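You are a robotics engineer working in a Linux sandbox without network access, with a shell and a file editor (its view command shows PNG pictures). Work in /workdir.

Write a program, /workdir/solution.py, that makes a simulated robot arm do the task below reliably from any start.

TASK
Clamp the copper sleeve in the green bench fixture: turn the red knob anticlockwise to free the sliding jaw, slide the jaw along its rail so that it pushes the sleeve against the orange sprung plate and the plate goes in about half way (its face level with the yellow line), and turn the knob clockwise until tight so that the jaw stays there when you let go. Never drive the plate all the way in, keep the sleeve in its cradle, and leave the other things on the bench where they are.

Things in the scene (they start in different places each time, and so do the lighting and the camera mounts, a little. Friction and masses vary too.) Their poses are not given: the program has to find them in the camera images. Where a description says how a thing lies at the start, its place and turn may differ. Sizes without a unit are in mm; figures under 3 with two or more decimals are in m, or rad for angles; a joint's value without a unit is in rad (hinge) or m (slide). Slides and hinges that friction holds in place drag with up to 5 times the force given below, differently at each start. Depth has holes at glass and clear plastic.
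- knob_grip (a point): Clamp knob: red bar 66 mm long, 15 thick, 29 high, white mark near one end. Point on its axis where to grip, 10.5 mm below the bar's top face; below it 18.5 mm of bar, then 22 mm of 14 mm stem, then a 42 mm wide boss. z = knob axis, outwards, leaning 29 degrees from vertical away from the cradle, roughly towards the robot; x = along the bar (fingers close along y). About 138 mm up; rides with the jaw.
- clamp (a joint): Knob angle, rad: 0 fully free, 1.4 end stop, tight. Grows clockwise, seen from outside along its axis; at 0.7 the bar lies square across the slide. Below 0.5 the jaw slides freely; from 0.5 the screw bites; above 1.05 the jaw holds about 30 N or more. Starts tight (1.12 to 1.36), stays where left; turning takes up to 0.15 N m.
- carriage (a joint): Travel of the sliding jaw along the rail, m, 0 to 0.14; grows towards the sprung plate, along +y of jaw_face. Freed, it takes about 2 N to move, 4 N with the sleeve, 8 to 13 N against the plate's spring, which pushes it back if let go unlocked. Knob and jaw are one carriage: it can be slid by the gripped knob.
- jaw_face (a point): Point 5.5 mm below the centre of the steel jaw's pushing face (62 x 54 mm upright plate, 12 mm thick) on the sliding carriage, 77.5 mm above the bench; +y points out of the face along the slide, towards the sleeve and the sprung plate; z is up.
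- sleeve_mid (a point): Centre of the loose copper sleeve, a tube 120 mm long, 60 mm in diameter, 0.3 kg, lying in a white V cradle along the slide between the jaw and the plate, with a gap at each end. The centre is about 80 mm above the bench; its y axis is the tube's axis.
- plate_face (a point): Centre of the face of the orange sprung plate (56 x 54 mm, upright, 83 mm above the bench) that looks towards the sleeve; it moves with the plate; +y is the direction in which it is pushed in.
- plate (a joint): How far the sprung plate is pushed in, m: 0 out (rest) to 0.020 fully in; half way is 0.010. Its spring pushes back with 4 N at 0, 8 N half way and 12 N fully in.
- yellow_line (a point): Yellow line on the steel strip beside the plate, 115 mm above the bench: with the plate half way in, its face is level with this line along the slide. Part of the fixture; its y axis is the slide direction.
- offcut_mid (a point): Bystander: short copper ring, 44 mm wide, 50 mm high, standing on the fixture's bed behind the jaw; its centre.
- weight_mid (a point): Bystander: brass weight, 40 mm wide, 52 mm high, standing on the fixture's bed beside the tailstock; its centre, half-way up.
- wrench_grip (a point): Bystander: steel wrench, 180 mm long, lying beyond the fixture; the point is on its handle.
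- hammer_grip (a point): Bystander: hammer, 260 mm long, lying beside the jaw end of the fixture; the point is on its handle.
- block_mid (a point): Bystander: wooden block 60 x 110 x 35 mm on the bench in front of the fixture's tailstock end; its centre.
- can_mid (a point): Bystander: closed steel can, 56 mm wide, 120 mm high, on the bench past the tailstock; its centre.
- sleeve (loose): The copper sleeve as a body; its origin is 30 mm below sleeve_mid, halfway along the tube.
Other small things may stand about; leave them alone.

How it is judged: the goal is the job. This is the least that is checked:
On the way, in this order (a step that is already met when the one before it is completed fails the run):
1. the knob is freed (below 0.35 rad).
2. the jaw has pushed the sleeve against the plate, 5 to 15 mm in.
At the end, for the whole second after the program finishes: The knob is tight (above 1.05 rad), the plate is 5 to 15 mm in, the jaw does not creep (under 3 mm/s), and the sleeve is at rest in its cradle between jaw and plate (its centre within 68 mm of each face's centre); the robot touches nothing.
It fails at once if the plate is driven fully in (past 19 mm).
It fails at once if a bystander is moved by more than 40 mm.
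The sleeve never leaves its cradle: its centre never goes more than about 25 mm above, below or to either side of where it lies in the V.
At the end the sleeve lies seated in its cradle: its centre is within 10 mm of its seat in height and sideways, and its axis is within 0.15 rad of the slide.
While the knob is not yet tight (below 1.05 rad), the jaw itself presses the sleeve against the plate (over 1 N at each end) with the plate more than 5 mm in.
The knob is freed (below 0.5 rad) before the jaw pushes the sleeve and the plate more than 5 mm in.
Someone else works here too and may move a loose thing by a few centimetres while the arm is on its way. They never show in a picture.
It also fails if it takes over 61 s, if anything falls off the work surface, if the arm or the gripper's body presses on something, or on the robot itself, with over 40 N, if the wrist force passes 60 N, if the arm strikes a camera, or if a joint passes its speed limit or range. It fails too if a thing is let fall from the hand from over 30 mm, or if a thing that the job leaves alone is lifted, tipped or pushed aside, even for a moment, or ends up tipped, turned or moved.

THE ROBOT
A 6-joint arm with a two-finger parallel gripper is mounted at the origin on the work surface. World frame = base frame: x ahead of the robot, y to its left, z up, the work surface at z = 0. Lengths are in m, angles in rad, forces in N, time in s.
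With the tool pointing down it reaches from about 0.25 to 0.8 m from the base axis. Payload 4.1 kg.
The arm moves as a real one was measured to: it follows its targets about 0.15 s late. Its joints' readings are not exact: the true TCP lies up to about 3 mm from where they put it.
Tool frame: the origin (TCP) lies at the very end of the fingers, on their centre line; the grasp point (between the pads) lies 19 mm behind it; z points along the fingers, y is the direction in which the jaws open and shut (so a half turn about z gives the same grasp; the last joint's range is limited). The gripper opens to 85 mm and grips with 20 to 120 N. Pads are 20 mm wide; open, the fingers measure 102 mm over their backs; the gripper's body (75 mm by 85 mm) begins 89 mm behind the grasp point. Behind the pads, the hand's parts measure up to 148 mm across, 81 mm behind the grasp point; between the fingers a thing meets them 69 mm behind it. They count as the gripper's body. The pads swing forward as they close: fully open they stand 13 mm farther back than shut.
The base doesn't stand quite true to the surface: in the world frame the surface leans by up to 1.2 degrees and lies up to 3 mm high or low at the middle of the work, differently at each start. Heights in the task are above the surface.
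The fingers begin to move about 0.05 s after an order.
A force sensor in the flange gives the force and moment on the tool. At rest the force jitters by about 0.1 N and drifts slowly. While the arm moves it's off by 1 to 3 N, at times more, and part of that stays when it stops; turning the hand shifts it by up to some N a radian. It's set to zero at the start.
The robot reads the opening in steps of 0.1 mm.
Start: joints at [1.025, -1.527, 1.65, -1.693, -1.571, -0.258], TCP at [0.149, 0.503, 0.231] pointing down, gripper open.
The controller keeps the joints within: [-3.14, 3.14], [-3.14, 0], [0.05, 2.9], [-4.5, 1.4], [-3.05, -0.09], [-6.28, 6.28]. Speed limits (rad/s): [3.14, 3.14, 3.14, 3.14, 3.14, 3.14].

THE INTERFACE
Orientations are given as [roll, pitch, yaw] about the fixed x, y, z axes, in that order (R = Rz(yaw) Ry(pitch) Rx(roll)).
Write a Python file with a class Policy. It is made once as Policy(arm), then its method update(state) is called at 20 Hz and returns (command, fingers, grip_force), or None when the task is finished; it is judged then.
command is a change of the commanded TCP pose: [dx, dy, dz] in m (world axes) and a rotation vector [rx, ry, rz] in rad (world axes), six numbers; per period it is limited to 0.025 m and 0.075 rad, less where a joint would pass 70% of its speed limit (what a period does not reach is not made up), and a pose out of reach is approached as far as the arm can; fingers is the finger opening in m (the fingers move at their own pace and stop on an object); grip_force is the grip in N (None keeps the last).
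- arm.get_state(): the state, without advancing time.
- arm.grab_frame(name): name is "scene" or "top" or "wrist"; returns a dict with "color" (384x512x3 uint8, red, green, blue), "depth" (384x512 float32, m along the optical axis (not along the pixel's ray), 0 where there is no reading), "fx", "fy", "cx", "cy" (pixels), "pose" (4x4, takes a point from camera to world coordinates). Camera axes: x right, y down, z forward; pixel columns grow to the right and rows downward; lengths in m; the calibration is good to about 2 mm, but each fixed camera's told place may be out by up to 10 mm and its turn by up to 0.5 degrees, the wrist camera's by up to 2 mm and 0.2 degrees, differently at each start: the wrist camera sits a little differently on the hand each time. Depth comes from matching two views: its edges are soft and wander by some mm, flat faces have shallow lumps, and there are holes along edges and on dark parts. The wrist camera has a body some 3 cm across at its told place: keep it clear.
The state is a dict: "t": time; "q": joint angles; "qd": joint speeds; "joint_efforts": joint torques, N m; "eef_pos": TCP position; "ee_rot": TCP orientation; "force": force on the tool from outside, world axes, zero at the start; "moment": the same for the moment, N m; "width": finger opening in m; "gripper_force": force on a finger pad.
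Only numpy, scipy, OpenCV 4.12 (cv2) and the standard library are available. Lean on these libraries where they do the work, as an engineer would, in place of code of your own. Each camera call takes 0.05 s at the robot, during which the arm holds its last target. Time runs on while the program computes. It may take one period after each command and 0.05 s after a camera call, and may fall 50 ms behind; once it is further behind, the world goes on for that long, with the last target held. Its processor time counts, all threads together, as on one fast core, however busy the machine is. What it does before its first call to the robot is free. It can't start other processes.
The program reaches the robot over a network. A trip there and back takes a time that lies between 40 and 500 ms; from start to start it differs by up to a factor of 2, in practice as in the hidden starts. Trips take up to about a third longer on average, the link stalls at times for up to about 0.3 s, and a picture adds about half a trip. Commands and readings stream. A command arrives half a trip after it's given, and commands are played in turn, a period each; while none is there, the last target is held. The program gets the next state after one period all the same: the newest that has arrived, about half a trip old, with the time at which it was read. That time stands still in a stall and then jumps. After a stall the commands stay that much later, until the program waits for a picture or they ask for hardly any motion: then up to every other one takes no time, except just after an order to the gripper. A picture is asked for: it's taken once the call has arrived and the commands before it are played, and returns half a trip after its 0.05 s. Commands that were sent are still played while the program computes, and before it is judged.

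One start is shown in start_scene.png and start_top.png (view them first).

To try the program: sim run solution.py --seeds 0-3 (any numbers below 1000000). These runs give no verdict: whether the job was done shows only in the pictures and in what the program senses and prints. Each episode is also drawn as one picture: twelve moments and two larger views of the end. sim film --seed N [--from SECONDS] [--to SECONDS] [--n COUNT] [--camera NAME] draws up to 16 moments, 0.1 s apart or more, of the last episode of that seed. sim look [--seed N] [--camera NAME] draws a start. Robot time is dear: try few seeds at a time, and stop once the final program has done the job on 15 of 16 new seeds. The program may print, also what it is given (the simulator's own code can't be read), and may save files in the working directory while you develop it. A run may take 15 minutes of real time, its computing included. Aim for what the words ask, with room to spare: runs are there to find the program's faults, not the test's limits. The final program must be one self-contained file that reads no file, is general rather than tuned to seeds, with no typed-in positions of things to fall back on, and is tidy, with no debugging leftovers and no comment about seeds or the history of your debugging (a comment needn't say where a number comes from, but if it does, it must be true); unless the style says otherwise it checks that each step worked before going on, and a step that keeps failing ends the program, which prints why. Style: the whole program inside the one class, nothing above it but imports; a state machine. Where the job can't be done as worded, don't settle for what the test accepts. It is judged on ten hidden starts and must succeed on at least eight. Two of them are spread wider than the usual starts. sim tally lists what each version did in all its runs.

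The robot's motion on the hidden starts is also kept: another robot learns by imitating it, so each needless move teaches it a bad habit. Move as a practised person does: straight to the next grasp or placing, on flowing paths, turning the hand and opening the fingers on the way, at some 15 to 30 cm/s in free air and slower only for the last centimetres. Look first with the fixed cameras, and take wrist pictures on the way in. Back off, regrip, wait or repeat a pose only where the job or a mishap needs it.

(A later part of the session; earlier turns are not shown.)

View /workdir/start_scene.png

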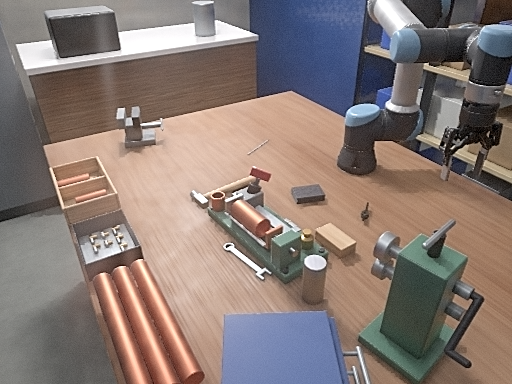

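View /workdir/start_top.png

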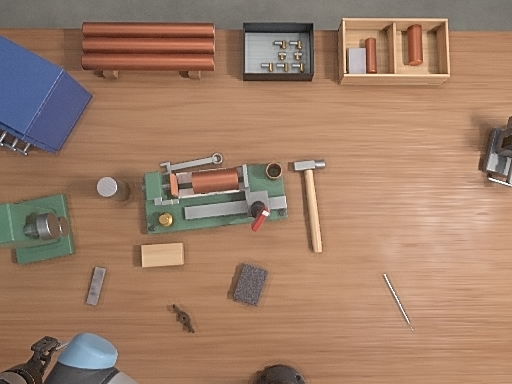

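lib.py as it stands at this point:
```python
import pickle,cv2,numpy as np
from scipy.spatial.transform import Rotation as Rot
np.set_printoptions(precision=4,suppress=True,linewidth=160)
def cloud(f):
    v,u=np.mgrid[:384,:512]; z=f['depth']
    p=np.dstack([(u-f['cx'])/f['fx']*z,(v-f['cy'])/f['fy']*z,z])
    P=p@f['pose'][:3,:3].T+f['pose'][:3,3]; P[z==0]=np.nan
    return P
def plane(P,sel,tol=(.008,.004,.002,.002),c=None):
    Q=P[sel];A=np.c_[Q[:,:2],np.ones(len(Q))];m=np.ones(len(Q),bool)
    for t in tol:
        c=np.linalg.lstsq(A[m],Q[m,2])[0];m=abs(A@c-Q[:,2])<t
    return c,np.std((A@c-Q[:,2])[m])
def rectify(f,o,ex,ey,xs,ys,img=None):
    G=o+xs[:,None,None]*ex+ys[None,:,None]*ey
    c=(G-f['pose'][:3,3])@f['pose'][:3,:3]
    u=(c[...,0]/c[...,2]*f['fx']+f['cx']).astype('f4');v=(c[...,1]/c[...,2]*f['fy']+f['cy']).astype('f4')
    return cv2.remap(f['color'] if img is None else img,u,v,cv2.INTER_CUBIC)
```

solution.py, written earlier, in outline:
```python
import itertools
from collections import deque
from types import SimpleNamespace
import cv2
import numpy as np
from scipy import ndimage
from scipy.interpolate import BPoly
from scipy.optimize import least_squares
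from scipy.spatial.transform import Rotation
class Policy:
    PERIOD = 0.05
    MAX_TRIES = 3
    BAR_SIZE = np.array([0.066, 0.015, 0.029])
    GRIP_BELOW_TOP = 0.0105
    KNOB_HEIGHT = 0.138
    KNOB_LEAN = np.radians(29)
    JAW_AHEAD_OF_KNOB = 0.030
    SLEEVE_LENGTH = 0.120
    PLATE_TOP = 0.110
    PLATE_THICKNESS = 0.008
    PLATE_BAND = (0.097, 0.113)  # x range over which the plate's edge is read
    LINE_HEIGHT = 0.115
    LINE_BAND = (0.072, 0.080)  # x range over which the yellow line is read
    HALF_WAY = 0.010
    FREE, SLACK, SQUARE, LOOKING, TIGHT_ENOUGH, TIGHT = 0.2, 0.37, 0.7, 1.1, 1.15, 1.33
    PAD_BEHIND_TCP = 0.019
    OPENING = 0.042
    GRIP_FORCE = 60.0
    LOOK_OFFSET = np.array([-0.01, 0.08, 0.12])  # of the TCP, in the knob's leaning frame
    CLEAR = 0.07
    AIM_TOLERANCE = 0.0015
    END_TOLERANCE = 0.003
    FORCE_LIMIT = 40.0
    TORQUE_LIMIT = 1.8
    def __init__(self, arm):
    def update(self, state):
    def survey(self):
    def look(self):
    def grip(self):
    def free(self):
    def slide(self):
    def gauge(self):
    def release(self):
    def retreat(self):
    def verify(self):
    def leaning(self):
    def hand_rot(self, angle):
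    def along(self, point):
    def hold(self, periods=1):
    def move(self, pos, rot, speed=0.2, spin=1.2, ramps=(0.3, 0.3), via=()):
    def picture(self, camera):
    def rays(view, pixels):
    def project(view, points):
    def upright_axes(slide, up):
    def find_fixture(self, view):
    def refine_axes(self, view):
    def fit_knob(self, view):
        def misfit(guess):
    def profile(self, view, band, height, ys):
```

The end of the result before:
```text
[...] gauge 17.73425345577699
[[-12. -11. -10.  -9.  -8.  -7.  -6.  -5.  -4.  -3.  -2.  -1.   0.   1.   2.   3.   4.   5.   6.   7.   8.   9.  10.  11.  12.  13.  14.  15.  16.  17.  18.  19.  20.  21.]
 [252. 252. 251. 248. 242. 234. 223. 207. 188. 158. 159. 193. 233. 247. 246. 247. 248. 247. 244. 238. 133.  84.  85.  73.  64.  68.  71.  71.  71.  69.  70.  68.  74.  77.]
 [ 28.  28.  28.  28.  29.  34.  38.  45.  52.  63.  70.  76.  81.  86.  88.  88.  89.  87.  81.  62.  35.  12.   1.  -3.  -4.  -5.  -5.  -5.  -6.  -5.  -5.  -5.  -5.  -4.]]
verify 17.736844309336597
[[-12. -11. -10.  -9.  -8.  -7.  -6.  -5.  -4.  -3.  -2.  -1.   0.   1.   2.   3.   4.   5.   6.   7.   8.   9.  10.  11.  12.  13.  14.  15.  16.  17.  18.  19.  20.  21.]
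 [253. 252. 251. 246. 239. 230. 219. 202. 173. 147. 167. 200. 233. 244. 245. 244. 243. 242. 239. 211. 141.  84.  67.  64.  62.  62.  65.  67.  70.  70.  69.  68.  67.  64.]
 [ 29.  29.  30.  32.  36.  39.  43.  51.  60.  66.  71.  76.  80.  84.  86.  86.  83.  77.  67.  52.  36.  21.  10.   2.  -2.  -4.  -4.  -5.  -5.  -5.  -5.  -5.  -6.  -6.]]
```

```bash
cd /workdir; cat > solution.py <<'E'
import itertools
from collections import Counter, deque
from types import SimpleNamespace

import cv2
import numpy as np
from scipy import ndimage
from scipy.interpolate import BPoly
from scipy.optimize import least_squares
from scipy.spatial.transform import Rotation


class Policy:
    """Clamps the sleeve with one grip on the knob: free it, slide the jaw, tighten it.

    A state machine: survey, look, grip, free, slide, gauge, release, retreat, verify.
    Each state is a method that checks the step before it, queues the next motion and returns
    the next state, which runs once that motion has been sent.

    The fixture frame has its origin on the bench near the knob, x across the slide towards
    the cradle, y along the slide towards the plate and z up. Units are m, rad, N and s.
    """

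    PERIOD = 0.05

    # The fixture's dimensions
    BAR_SIZE = np.array([0.066, 0.015, 0.029])
    GRIP_BELOW_TOP = 0.0105
    KNOB_HEIGHT = 0.138
    KNOB_LEAN = np.radians(29)
    JAW_AHEAD_OF_KNOB = 0.030
    SLEEVE_LENGTH = 0.120
    HALF_WAY = 0.010
    PLATE_TOP = 0.110
    PLATE_THICKNESS = 0.009  # as the wrist camera sees it
    LINE_HEIGHT = 0.115
    PLATE_BAND = (0.097, 0.113)  # x from the knob, over which the plate's edge is read
    LINE_BAND = (0.072, 0.080)  # x from the knob, over which the yellow line is read

    # Knob angles
    FREE = 0.2
    FREE_ENOUGH = 0.28
    GAUGING = 0.37  # the jaw still slides, and the wrist camera has the plate in view
    SQUARE = 0.7
    LOOKING = 1.1
    TIGHT_ENOUGH = 1.2
    TIGHT = 1.33

    # The hand
    PAD_BEHIND_TCP = 0.019
    OPENING = 0.042
    WIDTH_ON_BAR = (0.008, 0.018)
    GRIP_FORCE = 60.0
    ARM_GIVE = 0.0015  # how far the arm yields when it pushes against the spring
    LOOK_OFFSET = np.array([-0.01, 0.08, 0.12])  # of the TCP, in the knob's leaning frame
    CLEAR_OFFSET = np.array([0.0, 0.0, 0.07])

    # Limits
    AIM_TOLERANCE = 0.002
    END_TOLERANCE = 0.0035
    MAX_TRIM = 0.006
    MAX_FORCE = 42.0
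    MAX_WAIT = 2.5
    MAX_TRIES = 3

    def __init__(self, arm):
        self.arm = arm
        self.state = self.survey
        self.path = deque()  # (step, turn) for each period of the queued motion
        self.failures = Counter()
        self.waited = 0.0
        self.now = None  # the newest reading
        self.pos = self.rot = None  # the commanded TCP pose
        self.fingers = self.OPENING
        self.force_zero = None  # set while the hand is at the knob
        self.origin = self.axes = None  # the fixture frame
        self.knob = None  # the knob's grip point
        self.line = None  # the yellow line's y
        self.travel = self.trim = 0.0

    def update(self, state):
        self.now = state
        if self.pos is None:
            self.pos = np.array(state["eef_pos"])
            self.rot = Rotation.from_euler("xyz", state["ee_rot"])
        if self.force_zero is not None and np.linalg.norm(state["force"] - self.force_zero) > self.MAX_FORCE:
            self.state = self.mishap("the hand met too much force")
        while self.state and not self.path:
            before, self.state = self.state, self.state()
            self.waited = self.waited + self.PERIOD if self.state == before else 0.0
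        if not self.path:
            return None
        step, turn = self.path.popleft()
        self.pos = self.pos + step
        self.rot = Rotation.from_rotvec(turn) * self.rot
        return np.r_[step, turn], self.fingers, self.GRIP_FORCE

    # ------------------------------------------------------------------ states

    def survey(self):
        """Finds the fixture with a fixed camera and sets off towards it."""
        if not any(self.find_fixture(self.picture(camera)) for camera in ("top", "scene")):
            return self.retry("the fixed cameras do not show the knob and the fixture", self.survey)
        self.move_to_look()
        return self.look

    def look(self):
        """Measures the fixture with the wrist camera on the way in, then reaches for the knob."""
        view = self.picture("wrist")
        angle = self.fit_knob(view) if self.refine_axes(view) else None
        if angle is not None and self.line is None:
            self.line = self.find_goal(view)
        if angle is None or self.line is None:
            self.find_fixture(view)
            self.move_to_look()
            return self.retry("the wrist camera does not show the knob and the plate", self.look)
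        return self.reach(angle)

    def grip(self):
        """Closes the fingers as the hand arrives."""
        self.fingers = 0.0
        return self.free

    def free(self):
        """Once the bar is held, turns it anticlockwise about where it has pulled the hand."""
        if not self.holding():
            return self.wait("the fingers did not close on the knob")
        self.move(self.now["eef_pos"], self.hand_rot(self.FREE))
        return self.slide

    def slide(self):
        """Once the knob is free, pushes jaw and sleeve until the plate should be at the line."""
        if not (self.holding() and self.hand_angle() < self.FREE_ENOUGH):
            return self.wait("the knob did not come free")
        self.trim = 0.0
        self.push(self.travel + self.ARM_GIVE)
        return self.gauge

    def gauge(self):
        """Compares the plate with the line, and either trims the push or tightens the knob."""
        short = self.shortfall(self.picture("wrist"))
        if short is None or not self.holding():
            return self.mishap("the push could not be checked")
        print(f"pushed: plate {1000 * (self.HALF_WAY - short):.1f} mm in")
        if abs(short) > self.AIM_TOLERANCE:
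            self.trim += abs(short)
            if self.trim > self.MAX_TRIM:
                return self.mishap("the plate did not come to the yellow line")
            self.push(short)
            return self.gauge
        self.move(self.pos, self.hand_rot(self.TIGHT))
        return self.release

    def release(self):
        """Once the knob is tight, lets go."""
        if not (self.holding() and self.hand_angle() > self.TIGHT_ENOUGH):
            return self.wait("the knob did not tighten")
        self.fingers = self.OPENING
        return self.retreat

    def retreat(self):
        """Once the fingers are off the bar, withdraws along the knob's axis."""
        if self.now["width"] < self.WIDTH_ON_BAR[1]:
            if self.waited < self.MAX_WAIT:
                self.hold()
                return self.retreat
            print("Giving up: the fingers do not open.")
            return None
        self.force_zero = None
        self.knob = self.pos + self.PAD_BEHIND_TCP * self.knob_axis()
        self.move(self.knob + self.leaning().apply(self.CLEAR_OFFSET), self.rot)
        self.hold(2)
        return self.verify

    def verify(self):
        """Finishes if the knob is tight and the plate has stayed at the line, else starts over."""
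        view = self.picture("wrist")
        angle = self.fit_knob(view)
        if angle is None:
            self.move_to_look()
            return self.retry("the wrist camera does not show the knob", self.verify)
        short = self.shortfall(view)
        if short is not None and abs(short) < self.END_TOLERANCE and angle > self.TIGHT_ENOUGH:
            print(f"Clamped: plate {1000 * (self.HALF_WAY - short):.1f} mm in, knob at {angle:.2f} rad.")
            return None
        return self.reach(angle) if self.retry("the sleeve is not clamped", self.grip) else None

    # ------------------------------------------------------------------ checks and failures

    def holding(self):
        low, high = self.WIDTH_ON_BAR
        return low < self.now["width"] < high and self.now["gripper_force"] > self.GRIP_FORCE / 2

    def hand_angle(self):
        """The knob angle that the hand's measured orientation stands for."""
        turn = self.hand_rot(self.SQUARE) * Rotation.from_euler("xyz", self.now["ee_rot"]).inv()
        return self.SQUARE + turn.as_rotvec() @ self.knob_axis()

    def wait(self, why):
        """Stays in the present state for a period, unless the readings are overdue."""
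        if self.waited > self.MAX_WAIT:
            return self.mishap(why)
        self.hold()
        return self.state

    def mishap(self, why):
        """Stops and lets go, so that the hand can withdraw and take a fresh look."""
        print(f"Letting go: {why}.")
        self.path.clear()
        self.force_zero = None
        self.waited = 0.0
        self.fingers = self.OPENING
        return self.retreat

    def retry(self, why, state):
        """Goes on to the state, unless the same thing has gone wrong too often."""
        self.failures[why] += 1
        if self.failures[why] < self.MAX_TRIES:
            print(f"Trying again: {why}.")
            return state
        print(f"Giving up: {why}.")
        self.path.clear()
        return None

    # ------------------------------------------------------------------ motion

    def leaning(self):
        """The knob's frame with the bar square across the slide."""
        return Rotation.from_matrix(self.axes) * Rotation.from_euler("y", -self.KNOB_LEAN)

    def knob_axis(self):
        return self.leaning().apply([0, 0, 1])

    def hand_rot(self, angle):
        """The hand's orientation when it holds the knob at this angle."""
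        return self.leaning() * Rotation.from_euler("ZX", [self.SQUARE - angle, np.pi])

    def local(self, points):
        """World points in the fixture frame."""
        return (points - self.origin) @ self.axes

    def move_to_look(self):
        place = self.knob + self.leaning().apply(self.LOOK_OFFSET)
        self.move(place, self.hand_rot(self.LOOKING), speed=0.28, ramps=(0.5, 0.6))

    def reach(self, angle):
        """Plans the push, and curves in to arrive along the knob's axis with the bar between the pads."""
        jaw = self.local(self.knob)[1] + self.JAW_AHEAD_OF_KNOB
        self.travel = self.line - self.SLEEVE_LENGTH - jaw
        print(f"found: knob at {angle:.2f} rad, jaw has {1000 * self.travel:.1f} mm to go")
        axis = self.knob_axis()
        end = self.knob - self.PAD_BEHIND_TCP * axis
        rise = (self.pos - end) @ axis
        self.force_zero = np.array(self.now["force"])
        self.move(end, self.hand_rot(angle), ramps=(0.3, 0.8), via=[end + 0.7 * rise * axis, end + 0.45 * rise * axis])
        return self.grip

    def push(self, distance):
        self.move(self.pos + distance * self.axes[:, 1], self.hand_rot(self.GAUGING), speed=0.09, ramps=(0.3, 0.9))
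        self.hold(3)

    def hold(self, periods=1):
        self.path.extend([(np.zeros(3), np.zeros(3))] * periods)

    def move(self, pos, rot, speed=0.2, spin=1.2, ramps=(0.3, 0.3), via=()):
        """Queues a move along a Bezier curve with control points via, easing in and out over ramps."""
        points = np.array([self.pos, *via, pos])
        curve = BPoly(points[:, None], [0, 1])(np.linspace(0, 1, 100))
        arc = np.r_[0, np.cumsum(np.linalg.norm(np.diff(curve, axis=0), axis=1))]
        turn = (rot * self.rot.inv()).as_rotvec()
        duration = max(arc[-1] / speed, np.linalg.norm(turn) / spin) + sum(ramps) / 2
        t = (np.arange(np.ceil(duration / self.PERIOD)) + 0.5) * self.PERIOD
        ease = np.clip([t / ramps[0], t[::-1] / ramps[1]], 0, 1)
        pace = np.prod(np.sin(ease * np.pi / 2) ** 2, axis=0)
        share = pace / pace.sum()
        reached = np.r_[0, np.cumsum(share)] * arc[-1]
        places = np.column_stack([np.interp(reached, arc, c) for c in curve.T])
        self.path.extend(zip(np.diff(places, axis=0), np.outer(share, turn)))

    # ------------------------------------------------------------------ vision

    def picture(self, camera):
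        """Takes a picture and works out each pixel's world point (NaN without depth) and redness."""
        frame = self.arm.grab_frame(camera)
        view = SimpleNamespace(
            color=frame["color"], eye=frame["pose"][:3, 3], axes=frame["pose"][:3, :3],
            focal=np.array([frame["fx"], frame["fy"]]), centre=np.array([frame["cx"], frame["cy"]]))
        depth = np.where(frame["depth"] > 0, frame["depth"], np.nan)
        pixels = np.dstack(np.indices(depth.shape)[::-1])
        view.points = view.eye + self.rays(view, pixels) * depth[..., None]
        r, g, b = cv2.split(view.color.astype(np.float32))
        view.redness = r - g - 1.5 * np.maximum(g - b, 0)  # low for wood, copper and orange
        view.green = (g > r + 3) & (g > b)
        return view

    @staticmethod
    def rays(view, pixels):
        return (pixels - view.centre) / view.focal @ view.axes[:, :2].T + view.axes[:, 2]

    @staticmethod
    def project(view, points):
        seen = (points - view.eye) @ view.axes
        return seen[..., :2] / seen[..., 2:] * view.focal + view.centre

    @staticmethod
    def upright_axes(slide, up):
        across = np.cross(slide, up)
        across /= np.linalg.norm(across)
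        return np.column_stack([across, np.cross(up, across), up])

    def find_fixture(self, view):
        """Sets the rough fixture frame from a red thing at knob height over a green bed, if there is one."""
        height = view.points[..., 2]
        beds, _ = ndimage.label(cv2.morphologyEx(view.green.astype(np.uint8), cv2.MORPH_CLOSE, np.ones((15, 15))))
        beds[~(view.green & (height < 0.06))] = 0
        reds, _ = ndimage.label((view.redness > 35) & (np.abs(height - self.KNOB_HEIGHT) < 0.04), np.ones((3, 3)))
        sizes = np.bincount(reds.ravel())[1:]
        for index in np.argsort(-sizes)[:5]:
            knob = np.median(view.points[reds == index + 1], axis=0)
            distance = np.linalg.norm(view.points[..., :2] - knob[:2], axis=2)
            near = beds[(beds > 0) & (distance < 0.2)]
            if sizes[index] < 15 or len(near) < 100:
                continue
            bed = view.points[(beds == np.bincount(near).argmax()) & (distance < 0.36)]
            box = cv2.boxPoints(cv2.minAreaRect(bed[:, :2].astype(np.float32)))
            slide = max(box[1] - box[0], box[2] - box[1], key=np.linalg.norm)
            slide = slide * np.sign(slide @ (box.mean(axis=0) - knob[:2]))
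            self.origin = np.r_[knob[:2], 0]
            self.axes = self.upright_axes(np.r_[slide, 0], [0, 0, 1])
            self.knob = np.r_[knob[:2], self.KNOB_HEIGHT]
            return True
        return False

    def refine_axes(self, view):
        """Levels the fixture frame on the bench and lines it up with the rail's and cradle's edges."""
        bench = view.points[::3, ::3].reshape(-1, 3)
        bench = bench[np.abs(bench[:, 2]) < 0.015]
        design = np.c_[bench[:, :2] - self.origin[:2], np.ones(len(bench))]
        keep = np.ones(len(bench), bool)
        for tolerance in (0.008, 0.004, 0.002, 0.002):
            plane = np.linalg.lstsq(design[keep], bench[keep, 2], rcond=None)[0]
            keep = np.abs(design @ plane - bench[:, 2]) < tolerance
        up = np.r_[-plane[:2], 1]
        self.origin = np.r_[self.origin[:2], plane[2]]
        self.axes = self.upright_axes(self.axes[:, 1], up / np.linalg.norm(up))

        # A level edge keeps its direction whichever level plane it is projected on.
        gray = cv2.cvtColor(view.color, cv2.COLOR_RGB2GRAY)
        edges = cv2.createLineSegmentDetector().detect(gray)[0].reshape(-1, 2, 2)
        rays = self.rays(view, edges) @ self.axes
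        run = np.diff(rays[..., :2] / rays[..., 2:], axis=1)[:, 0]
        skew = np.arctan(-run[:, 0] / run[:, 1])
        length = np.linalg.norm(edges[:, 1] - edges[:, 0], axis=1)
        col, row = np.clip(edges.mean(axis=1), 0, np.array(gray.shape[::-1]) - 1).astype(int).T
        x, _, z = self.local(view.points[row, col]).T
        use = (np.abs(skew) < 0.5) & (length > 40) & (z > 0.015) & (z < 0.08) & (np.abs(x - 0.07) < 0.12)
        if use.sum() < 3:
            return False
        skew, weight = skew[use], length[use] ** 2
        agree = np.abs(skew - skew[:, None]) < 0.01
        best = agree[np.argmax(agree @ weight)]
        self.axes = self.axes @ Rotation.from_euler("z", np.average(skew[best], weights=weight[best])).as_matrix()
        return best.sum() >= 3

    def fit_knob(self, view):
        """Sets the grip point from the bar's top and red outline; returns the knob's angle, or None."""
        near = np.linalg.norm(view.points - self.knob, axis=2) < 0.08
        core = near & (view.redness > 30) & (self.local(view.points)[..., 2] > self.PLATE_TOP + 0.005)
        if core.sum() < 200:
            return None
        blobs, count = ndimage.label(view.redness > 0.45 * np.median(view.redness[core]), np.ones((3, 3)))
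        on_bar = np.bincount(blobs[core], minlength=count + 1) > 0.3 * np.bincount(blobs.ravel())
        mask = on_bar[blobs] & (blobs > 0)
        inner = view.points[core & ndimage.binary_erosion(mask, iterations=3)]
        if len(inner) < 50:
            return None
        leaning = self.leaning()
        inner = leaning.inv().apply(inner)
        level = np.percentile(inner[:, 2], 70) - self.GRIP_BELOW_TOP

        # Outlines are compared by their extent in each direction. The bar's edges are rounded,
        # so it is modelled as a smaller box whose outline is grown by some pixels.
        bearings = np.linspace(0, 2 * np.pi, 48, endpoint=False)
        directions = np.array([np.cos(bearings), np.sin(bearings)])
        extent = (np.argwhere(mask)[:, ::-1] @ directions).max(axis=0)
        corners = np.array(list(itertools.product((-1, 1), repeat=3))) * (self.BAR_SIZE / 2 - 0.003)
        corners[:, 2] += self.GRIP_BELOW_TOP - self.BAR_SIZE[2] / 2

        def misfit(guess):
            x, y, angle, growth = guess
            bar = Rotation.from_euler("z", self.SQUARE - angle).apply(corners) + [x, y, level]
            return (self.project(view, leaning.apply(bar)) @ directions).max(axis=0) + growth - extent

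        fit = least_squares(misfit, [*inner[:, :2].mean(axis=0), self.LOOKING, 2.0],
                            loss="soft_l1", f_scale=0.5, x_scale=[0.001, 0.001, 0.03, 1.0])
        x, y, angle, growth = fit.x
        if np.std(fit.fun) > 2.0 or not -1.0 < growth < 5.0:
            return None
        self.knob = leaning.apply([x, y, level])
        return angle

    def profile(self, view, band, height, ys):
        """Red, green, blue and measured height along a level band of the fixture (NaN out of view)."""
        xs = self.local(self.knob)[0] + np.arange(*band, 0.001)
        grid = np.stack(np.meshgrid(xs, ys, [height], indexing="ij"), axis=-1)[:, :, 0]
        pixels = self.project(view, self.origin + grid @ self.axes.T).astype(np.float32)
        layers = np.dstack([view.color, self.local(view.points)[..., 2]]).astype(np.float32)
        samples = cv2.remap(layers, pixels, None, cv2.INTER_LINEAR, borderValue=[np.nan] * 4)
        return np.ma.masked_invalid(samples).mean(axis=0).filled(np.nan).T

    def read_gauge(self, view):
        """The y of the plate's face and of the yellow line, each None if it is not seen."""
        pitch = 0.00025
        ys = self.local(self.knob)[1] + np.arange(self.SLEEVE_LENGTH, 0.32, pitch)
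        side = round(0.003 / pitch)
        face = line = None

        r, g, b, z = self.profile(view, self.LINE_BAND, self.LINE_HEIGHT, ys)
        yellow = g - b - np.abs(r - g)
        ridge = np.nan_to_num(yellow - np.maximum(np.roll(yellow, side), np.roll(yellow, -side)))
        ridge[np.abs(z - self.LINE_HEIGHT) > 0.02] = 0
        if ridge.max() > 10:
            peak = (ridge > ridge.max() / 2) & (np.abs(ys - ys[ridge.argmax()]) < 0.003)
            line = np.average(ys[peak], weights=ridge[peak])

        # The plate is found by its back edge, the last place where orange ends at that height:
        # its face does not stand out against the sleeve.
        r, g, b, z = self.profile(view, self.PLATE_BAND, self.PLATE_TOP, ys)
        orange = (r - g > 35) & ~(np.abs(z - self.PLATE_TOP) > 0.025)
        edges, count = ndimage.label(np.roll(orange, side) & np.roll(r - g < 15, -side))
        if count:
            fall = np.nan_to_num(-ndimage.gaussian_filter1d(r, 3, order=1))
            face = ys[edges == count][fall[edges == count].argmax()] - self.PLATE_THICKNESS
        return face, line

    def find_goal(self, view):
        """The yellow line's y, checked against the resting plate, which stands in if glare hides the line."""
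        face, line = self.read_gauge(view)
        if face is None:
            return None
        if line is None:
            return face + self.HALF_WAY
        return line if abs(line - face - self.HALF_WAY) < self.END_TOLERANCE else None

    def shortfall(self, view):
        """How far the plate's face is short of the yellow line, or None if the plate is not seen."""
        face, line = self.read_gauge(view)
        if line is None or abs(line - self.line) > self.END_TOLERANCE:
            line = self.line
        return None if face is None else line - face
E
cat > t7.py <<'E'
from lib import *
from solution import Policy
import glob,sys
class A:
    def grab_frame(s,n): return s.f
a=A()
for k in range(8):
    d=pickle.load(open(f'data/s{k}.pkl','rb'));p=Policy(a);o=[]
    for c in('top','scene'):
        a.f=d[c];r=p.find_fixture(p.picture(c));o.append(r and np.r_[p.knob[:2],np.arctan2(-p.axes[0,1],p.axes[1,1])])
    print(k,*o)
for k in range(3):
    D=pickle.load(open(f'wd/s{k}.pkl','rb'))
    for w in D['w']:
        p=Policy(a);a.f=D['top'];p.find_fixture(p.picture('top'))
        a.f=w;v=p.picture('w');ok=p.refine_axes(v);r=p.fit_knob(v);f,l=p.read_gauge(v)
        y=np.arctan2(-p.axes[0,1],p.axes[1,1]);kk=p.knob;ff=p.find_fixture(v)
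        print(k,ok,round(y,4),r,kk,f and l and round((f-l)*1000+10,2),ff,p.knob,np.arctan2(-p.axes[0,1],p.axes[1,1]))
for fn in sorted(glob.glob('logs/*')):
    D=pickle.load(open(fn,'rb'));ws=[x for x in D['frames'] if x[0]=='wrist'];m=ws[1][3]
    for w in ws:
        a.f=w[2];p=Policy(a);p.origin,p.axes,p.knob=m['origin'],m['axes'],m['knob']
        f,l=p.read_gauge(p.picture('w'));print(fn,w[1],(f-l)*1000+10)
E
python3 t7.py
```

```text
0 [0.5699 0.0321 0.2092] [0.5483 0.0288 0.1772]
1 [ 0.5543 -0.041   0.1186] [ 0.5373 -0.0333  0.0785]
2 [ 0.5238 -0.0976 -0.1818] [ 0.5272 -0.1104 -0.2069]
3 [ 0.5274 -0.0596  0.3361] [ 0.5312 -0.0599  0.3396]
4 [0.504  0.0152 0.3013] [ 0.5102 -0.0016  0.5876]
5 [ 0.5078 -0.0643  0.0533] [ 0.518  -0.0693  0.0666]
6 [ 0.5167 -0.1175 -0.0921] [ 0.4973 -0.1126 -0.1208]
7 [ 0.5369 -0.1016  0.17  ] [ 0.5478 -0.1043  0.1321]
0 True 0.086 1.2750571387824159 [ 0.534  -0.0451  0.1348] 0.11 True [ 0.532  -0.0426  0.138 ] 0.24614431570290377
0 True 0.0865 1.2994828337371318 [ 0.533  -0.044   0.1348] -0.16 True [ 0.5283 -0.0421  0.138 ] 0.2470070160494955
0 True 0.0889 1.2879330913349107 [ 0.5329 -0.0428  0.1345] -0.53 True [ 0.5269 -0.0419  0.138 ] 0.10657964726962138
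0 True 0.0855 1.2856422934463032 [ 0.5356 -0.0468  0.135 ] -0.18 True [ 0.5485 -0.0516  0.138 ] 0.30435076542246925
1 True 0.3044 1.2048933731838845 [0.5019 0.0002 0.1393] 0.09 True [0.4982 0.003  0.138 ] 0.3121744698286638
1 True 0.3046 1.2210446513900828 [0.5014 0.0005 0.1394] -0.25 True [0.4954 0.0016 0.138 ] 0.4643046834396081
1 True 0.3032 1.20241236659824 [0.5013 0.0013 0.1391] -0.72 True [0.4949 0.0006 0.138 ] 0.4554269418721721
1 True 0.3047 None [0.504  0.0152 0.138 ] None True [0.5083 0.0009 0.138 ] 0.5014063227687463
2 True 0.2243 1.3098291504326034 [0.5561 0.0284 0.1412] -0.03 True [0.5542 0.0306 0.138 ] 0.41330454228523683
2 True 0.2245 1.3461462358821323 [0.5549 0.029  0.141 ] -0.29 True [0.5507 0.0305 0.138 ] 0.36388008259141225
2 True 0.2251 1.3285179823891506 [0.5547 0.0298 0.141 ] -0.77 True [0.5485 0.0304 0.138 ] 0.34305913580029124
2 True 0.2249 1.3149514097682202 [0.5582 0.0264 0.1417] -0.37 True [0.5683 0.0248 0.138 ] 0.4327090149786662
logs/17829_43.pkl look -0.018718959668133195
logs/17829_43.pkl gauge 7.851532786716455
logs/17829_43.pkl verify 7.984916434821207
logs/17829_67.pkl look -0.019456238081147603
logs/17829_67.pkl gauge 8.734253455776988
logs/17829_67.pkl verify 8.736844309336597
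```

```bash
cd /workdir; python3 - <<'E'
s=open('solution.py').read()
s=s.replace('''        if angle is not None and self.line is None:
            self.line = self.find_goal(view)
        if angle is None or self.line is None:
''','''        self.line = None if angle is None else self.find_goal(view)
        if self.line is None:
''')
s=s.replace("[*inner[:, :2].mean(axis=0), self.LOOKING, 2.0]","[*inner[:, :2].mean(axis=0), self.hand_angle(), 2.0]")
open('solution.py','w').write(s)
E
mkdir old; mv logs/* old; cat solution.py hooks.py > dev.py; sim run dev.py --seeds 10-15
```

```text
seed 10: ran (6.47 s, 0.17 s of it while the program computed)
  peaks (forces smoothed over 0.04 s; joint_speed as a share of its limit): {'wrist_N': 1.98, 'joint_speed': 0.33}
  printed:
    Trying again: the wrist camera does not show the knob and the plate.
    Trying again: the wrist camera does not show the knob and the plate.
    Giving up: the wrist camera does not show the knob and the plate.
    log 18060_665
seed 11: ran (12.52 s, 0.05 s of it while the program computed)
  peaks (forces smoothed over 0.04 s; joint_speed as a share of its limit): {'wrist_N': 17.53, 'joint_speed': 0.38}
  printed:
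    found: knob at 1.36 rad, jaw has 104.5 mm to go
    pushed: plate 8.8 mm in
    Clamped: plate 8.5 mm in, knob at 1.29 rad.
    log 18068_134
seed 12: ran (12.15 s, 0.05 s of it while the program computed)
  peaks (forces smoothed over 0.04 s; joint_speed as a share of its limit): {'wrist_N': 14.05, 'joint_speed': 0.37}
  printed:
    found: knob at 1.19 rad, jaw has 95.2 mm to go
    pushed: plate 10.2 mm in
    Clamped: plate 10.0 mm in, knob at 1.30 rad.
    log 18066_223
seed 13: ran (12.53 s, 0.06 s of it while the program computed)
  peaks (forces smoothed over 0.04 s; joint_speed as a share of its limit): {'wrist_N': 15.26, 'joint_speed': 0.38}
  printed:
    found: knob at 1.34 rad, jaw has 109.6 mm to go
    pushed: plate 9.9 mm in
    Clamped: plate 10.0 mm in, knob at 1.29 rad.
    log 18068_250
seed 14: ran (12.02 s, 0.1 s of it while the program computed)
  peaks (forces smoothed over 0.04 s; joint_speed as a share of its limit): {'wrist_N': 18.51, 'joint_speed': 0.38}
  printed:
    found: knob at 1.25 rad, jaw has 86.0 mm to go
    pushed: plate 10.9 mm in
    Clamped: plate 10.0 mm in, knob at 1.30 rad.
    log 18077_169
seed 15: ran (13.07 s, 0.1 s of it while the program computed)
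  peaks (forces smoothed over 0.04 s; joint_speed as a share of its limit): {'wrist_N': 19.95, 'joint_speed': 0.36}
  printed:
    Trying again: the wrist camera does not show the knob and the plate.
    found: knob at 1.16 rad, jaw has 87.3 mm to go
    pushed: plate 10.2 mm in
    Clamped: plate 10.5 mm in, knob at 1.29 rad.
    log 18084_312
seed 10 drawn, picture: /workdir/pics/film_19_10.png
seed 11 drawn, picture: /workdir/pics/film_19_11.png
seed 12 drawn, picture: /workdir/pics/film_19_12.png
seed 13 drawn, picture: /workdir/pics/film_19_13.png
seed 14 drawn, picture: /workdir/pics/film_19_14.png
seed 15 drawn, picture: /workdir/pics/film_19_15.png
6 run
```

```bash
cd /workdir; cat > t8.py <<'E'
from lib import *
from solution import Policy
import glob,sys
class A:
    def grab_frame(s,n): return s.f
a=A();ims=[]
for fn in sys.argv[1:]:
    D=pickle.load(open(fn,'rb'))
    for n,s,f,m,st in D['frames']:
        if s!='look':continue
        a.f=f;p=Policy(a);p.origin,p.axes,p.knob=m['origin'],m['axes'],m['knob'];p.now=st
        v=p.picture('w');y0=np.arctan2(-p.axes[0,1],p.axes[1,1]);ok=p.refine_axes(v);r=p.fit_knob(v);fc,l=p.read_gauge(v)
        print(fn,ok,round(y0,3),round(np.arctan2(-p.axes[0,1],p.axes[1,1]),4),r,p.knob,fc,l,fc and l and round((fc-l)*1000+10,2))
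        ims.append(cv2.resize(f['color'],None,fx=1.5,fy=1.5,interpolation=cv2.INTER_CUBIC))
while len(ims)%3: ims.append(ims[0]*0)
cv2.imwrite('a.png',np.vstack([np.hstack(ims[i:i+3]) for i in range(0,len(ims),3)])[...,::-1])
E
python3 t8.py logs/18060_665.pkl logs/18084_312.pkl logs/18068_250.pkl
```

View /workdir/a.png

```text
logs/18060_665.pkl True 0.155 0.224 None [ 0.5101 -0.0904  0.138 ] 0.21896628121008666 0.28967936488414076 -60.71
logs/18060_665.pkl True 0.347 0.2254 None [ 0.4985 -0.088   0.138 ] 0.21404119332345597 0.22424729637065827 -0.21
logs/18060_665.pkl True 0.24 0.2246 None [ 0.4974 -0.0885  0.138 ] 0.21447456089162134 0.22445022801559644 0.02
logs/18084_312.pkl True -0.745 -0.7466 None [ 0.4333 -0.0122  0.138 ] 0.22753229909558595 None None
logs/18084_312.pkl True -0.653 -0.7423 1.1628192076267083 [ 0.4285 -0.009   0.1378] 0.22608126182118787 0.23683921597006644 -0.76
logs/18068_250.pkl True 0.201 0.1972 1.335907530922609 [ 0.584  -0.0451  0.1367] 0.2455142193578032 0.2553959548357213 0.12
```

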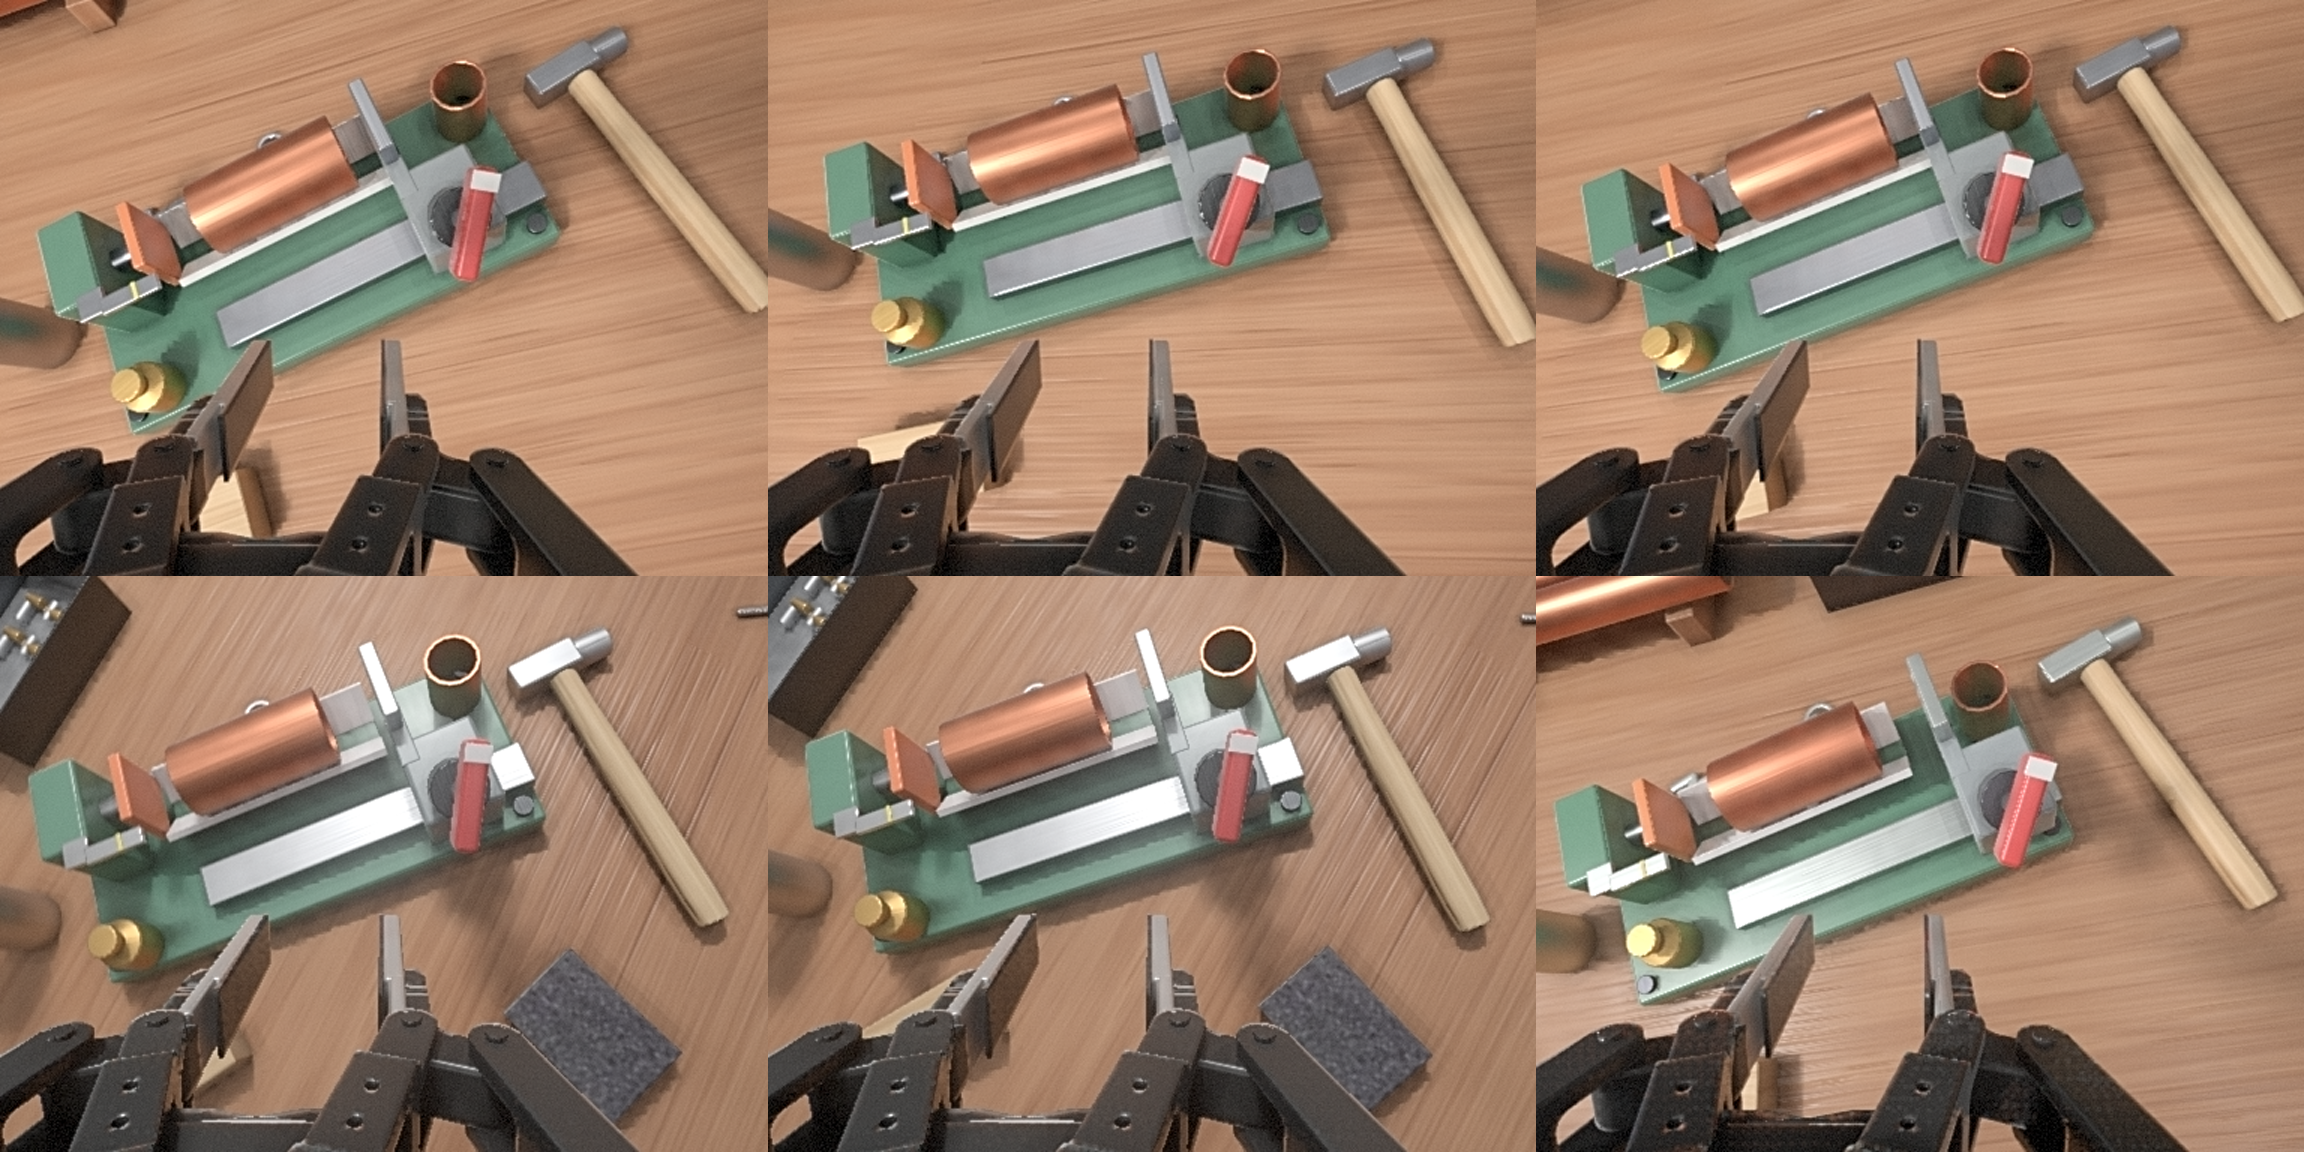

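```bash
cd /workdir; cat > t9.py <<'E'
from lib import *
import solution,glob,sys
src=open('solution.py').read().replace("        x, y, angle, growth = fit.x\n","        x, y, angle, growth = fit.x; self.dbg=locals()\n")
exec(src)
class A:
    def grab_frame(s,n): return s.f
a=A();ims=[]
for fn in sys.argv[1:]:
    D=pickle.load(open(fn,'rb'))
    for n,s,f,m,st in D['frames']:
        if s not in('look','verify'):continue
        a.f=f;p=Policy(a);p.origin,p.axes,p.knob=m['origin'],m['axes'],m['knob'];p.now=st
        v=p.picture('w')
        if s=='look':p.refine_axes(v)
        r=p.fit_knob(v);d=p.dbg
        print(fn,s,r and round(r,3),d['fit'].x[2:],np.std(d['fit'].fun).round(2),p.local(p.knob)*1000)
        big=cv2.resize(f['color'],None,fx=3,fy=3,interpolation=cv2.INTER_CUBIC)
        cv2.drawContours(big,cv2.findContours(cv2.resize(d['mask'].astype('u1'),None,fx=3,fy=3,interpolation=0),0,1)[0],-1,(0,255,0))
        cor=np.array(list(itertools.product([-.033,.033],[-.0075,.0075],[.0105,-.0185])))
        pts=p.project(v,d['leaning'].apply(Rot.from_euler('z',.7-d['angle']).apply(cor)+[d['x'],d['y'],d['level']]))
        for q in pts: cv2.circle(big,(q*3+1).round().astype(int),2,(0,0,255),-1)
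        ims.append(cv2.getRectSubPix(big,(300,360),tuple(map(float,pts.mean(0)*3))))
while len(ims)%6: ims.append(ims[0]*0)
cv2.imwrite('a.png',np.vstack([np.hstack(ims[i:i+6]) for i in range(0,len(ims),6)])[...,::-1])
E
python3 t9.py logs/* old/*
```

View /workdir/a.png

```text
logs/18060_665.pkl look None [ 1.2572 -1.8086] 1.98 [ -1.7735   0.9663 138.5407]
logs/18060_665.pkl look None [ 1.3024 -3.5614] 2.19 [ -1.851    1.0412 138.634 ]
logs/18060_665.pkl look None [ 1.2944 -3.2321] 2.23 [ -1.8162   0.9746 138.5288]
logs/18066_223.pkl look 1.192 [1.1917 0.7235] 1.36 [ -6.319   -7.3861 139.0783]
logs/18066_223.pkl verify 1.298 [1.298  1.6943] 0.39 [ -5.5458  87.4857 139.771 ]
logs/18068_134.pkl look 1.364 [1.3638 0.7245] 1.4 [  5.9752  -4.4391 138.4488]
logs/18068_134.pkl verify 1.286 [1.2858 1.4342] 0.48 [  6.4041 101.2342 138.5245]
logs/18068_250.pkl look 1.336 [1.3359 1.7507] 0.8 [-17.4367  -4.2358 139.9116]
logs/18068_250.pkl verify 1.289 [1.2893 1.2298] 0.45 [-18.1533 105.5076 140.3099]
logs/18077_169.pkl look 1.249 [1.2493 0.9018] 1.14 [-12.7714 -10.9228 138.6995]
logs/18077_169.pkl verify 1.301 [1.3013 1.8836] 0.4 [-12.0633  75.7764 139.5161]
logs/18084_312.pkl look None [ 1.1424 -3.3923] 2.12 [ -0.8576   1.7823 139.051 ]
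logs/18084_312.pkl look 1.163 [1.1628 1.1899] 1.07 [  4.2523  -0.4187 138.8158]
logs/18084_312.pkl verify 1.291 [1.2907 1.4925] 0.45 [  5.09    88.5094 139.0302]
old/17829_43.pkl look 1.317 [1.3171 0.8833] 0.95 [-14.2867   1.3992 138.229 ]
old/17829_43.pkl verify 1.299 [1.2993 1.1691] 0.5 [-14.4216  78.4497 138.5387]
old/17829_67.pkl look 1.214 [1.2145 1.2919] 0.72 [ -9.0337 -13.3063 138.4101]
Traceback (most recent call last):
  File "/workdir/t9.py", line 15, in <module>
    r=p.fit_knob(v);d=p.dbg
                      ^^^^^
AttributeError: 'Policy' object has no attribute 'dbg'
```

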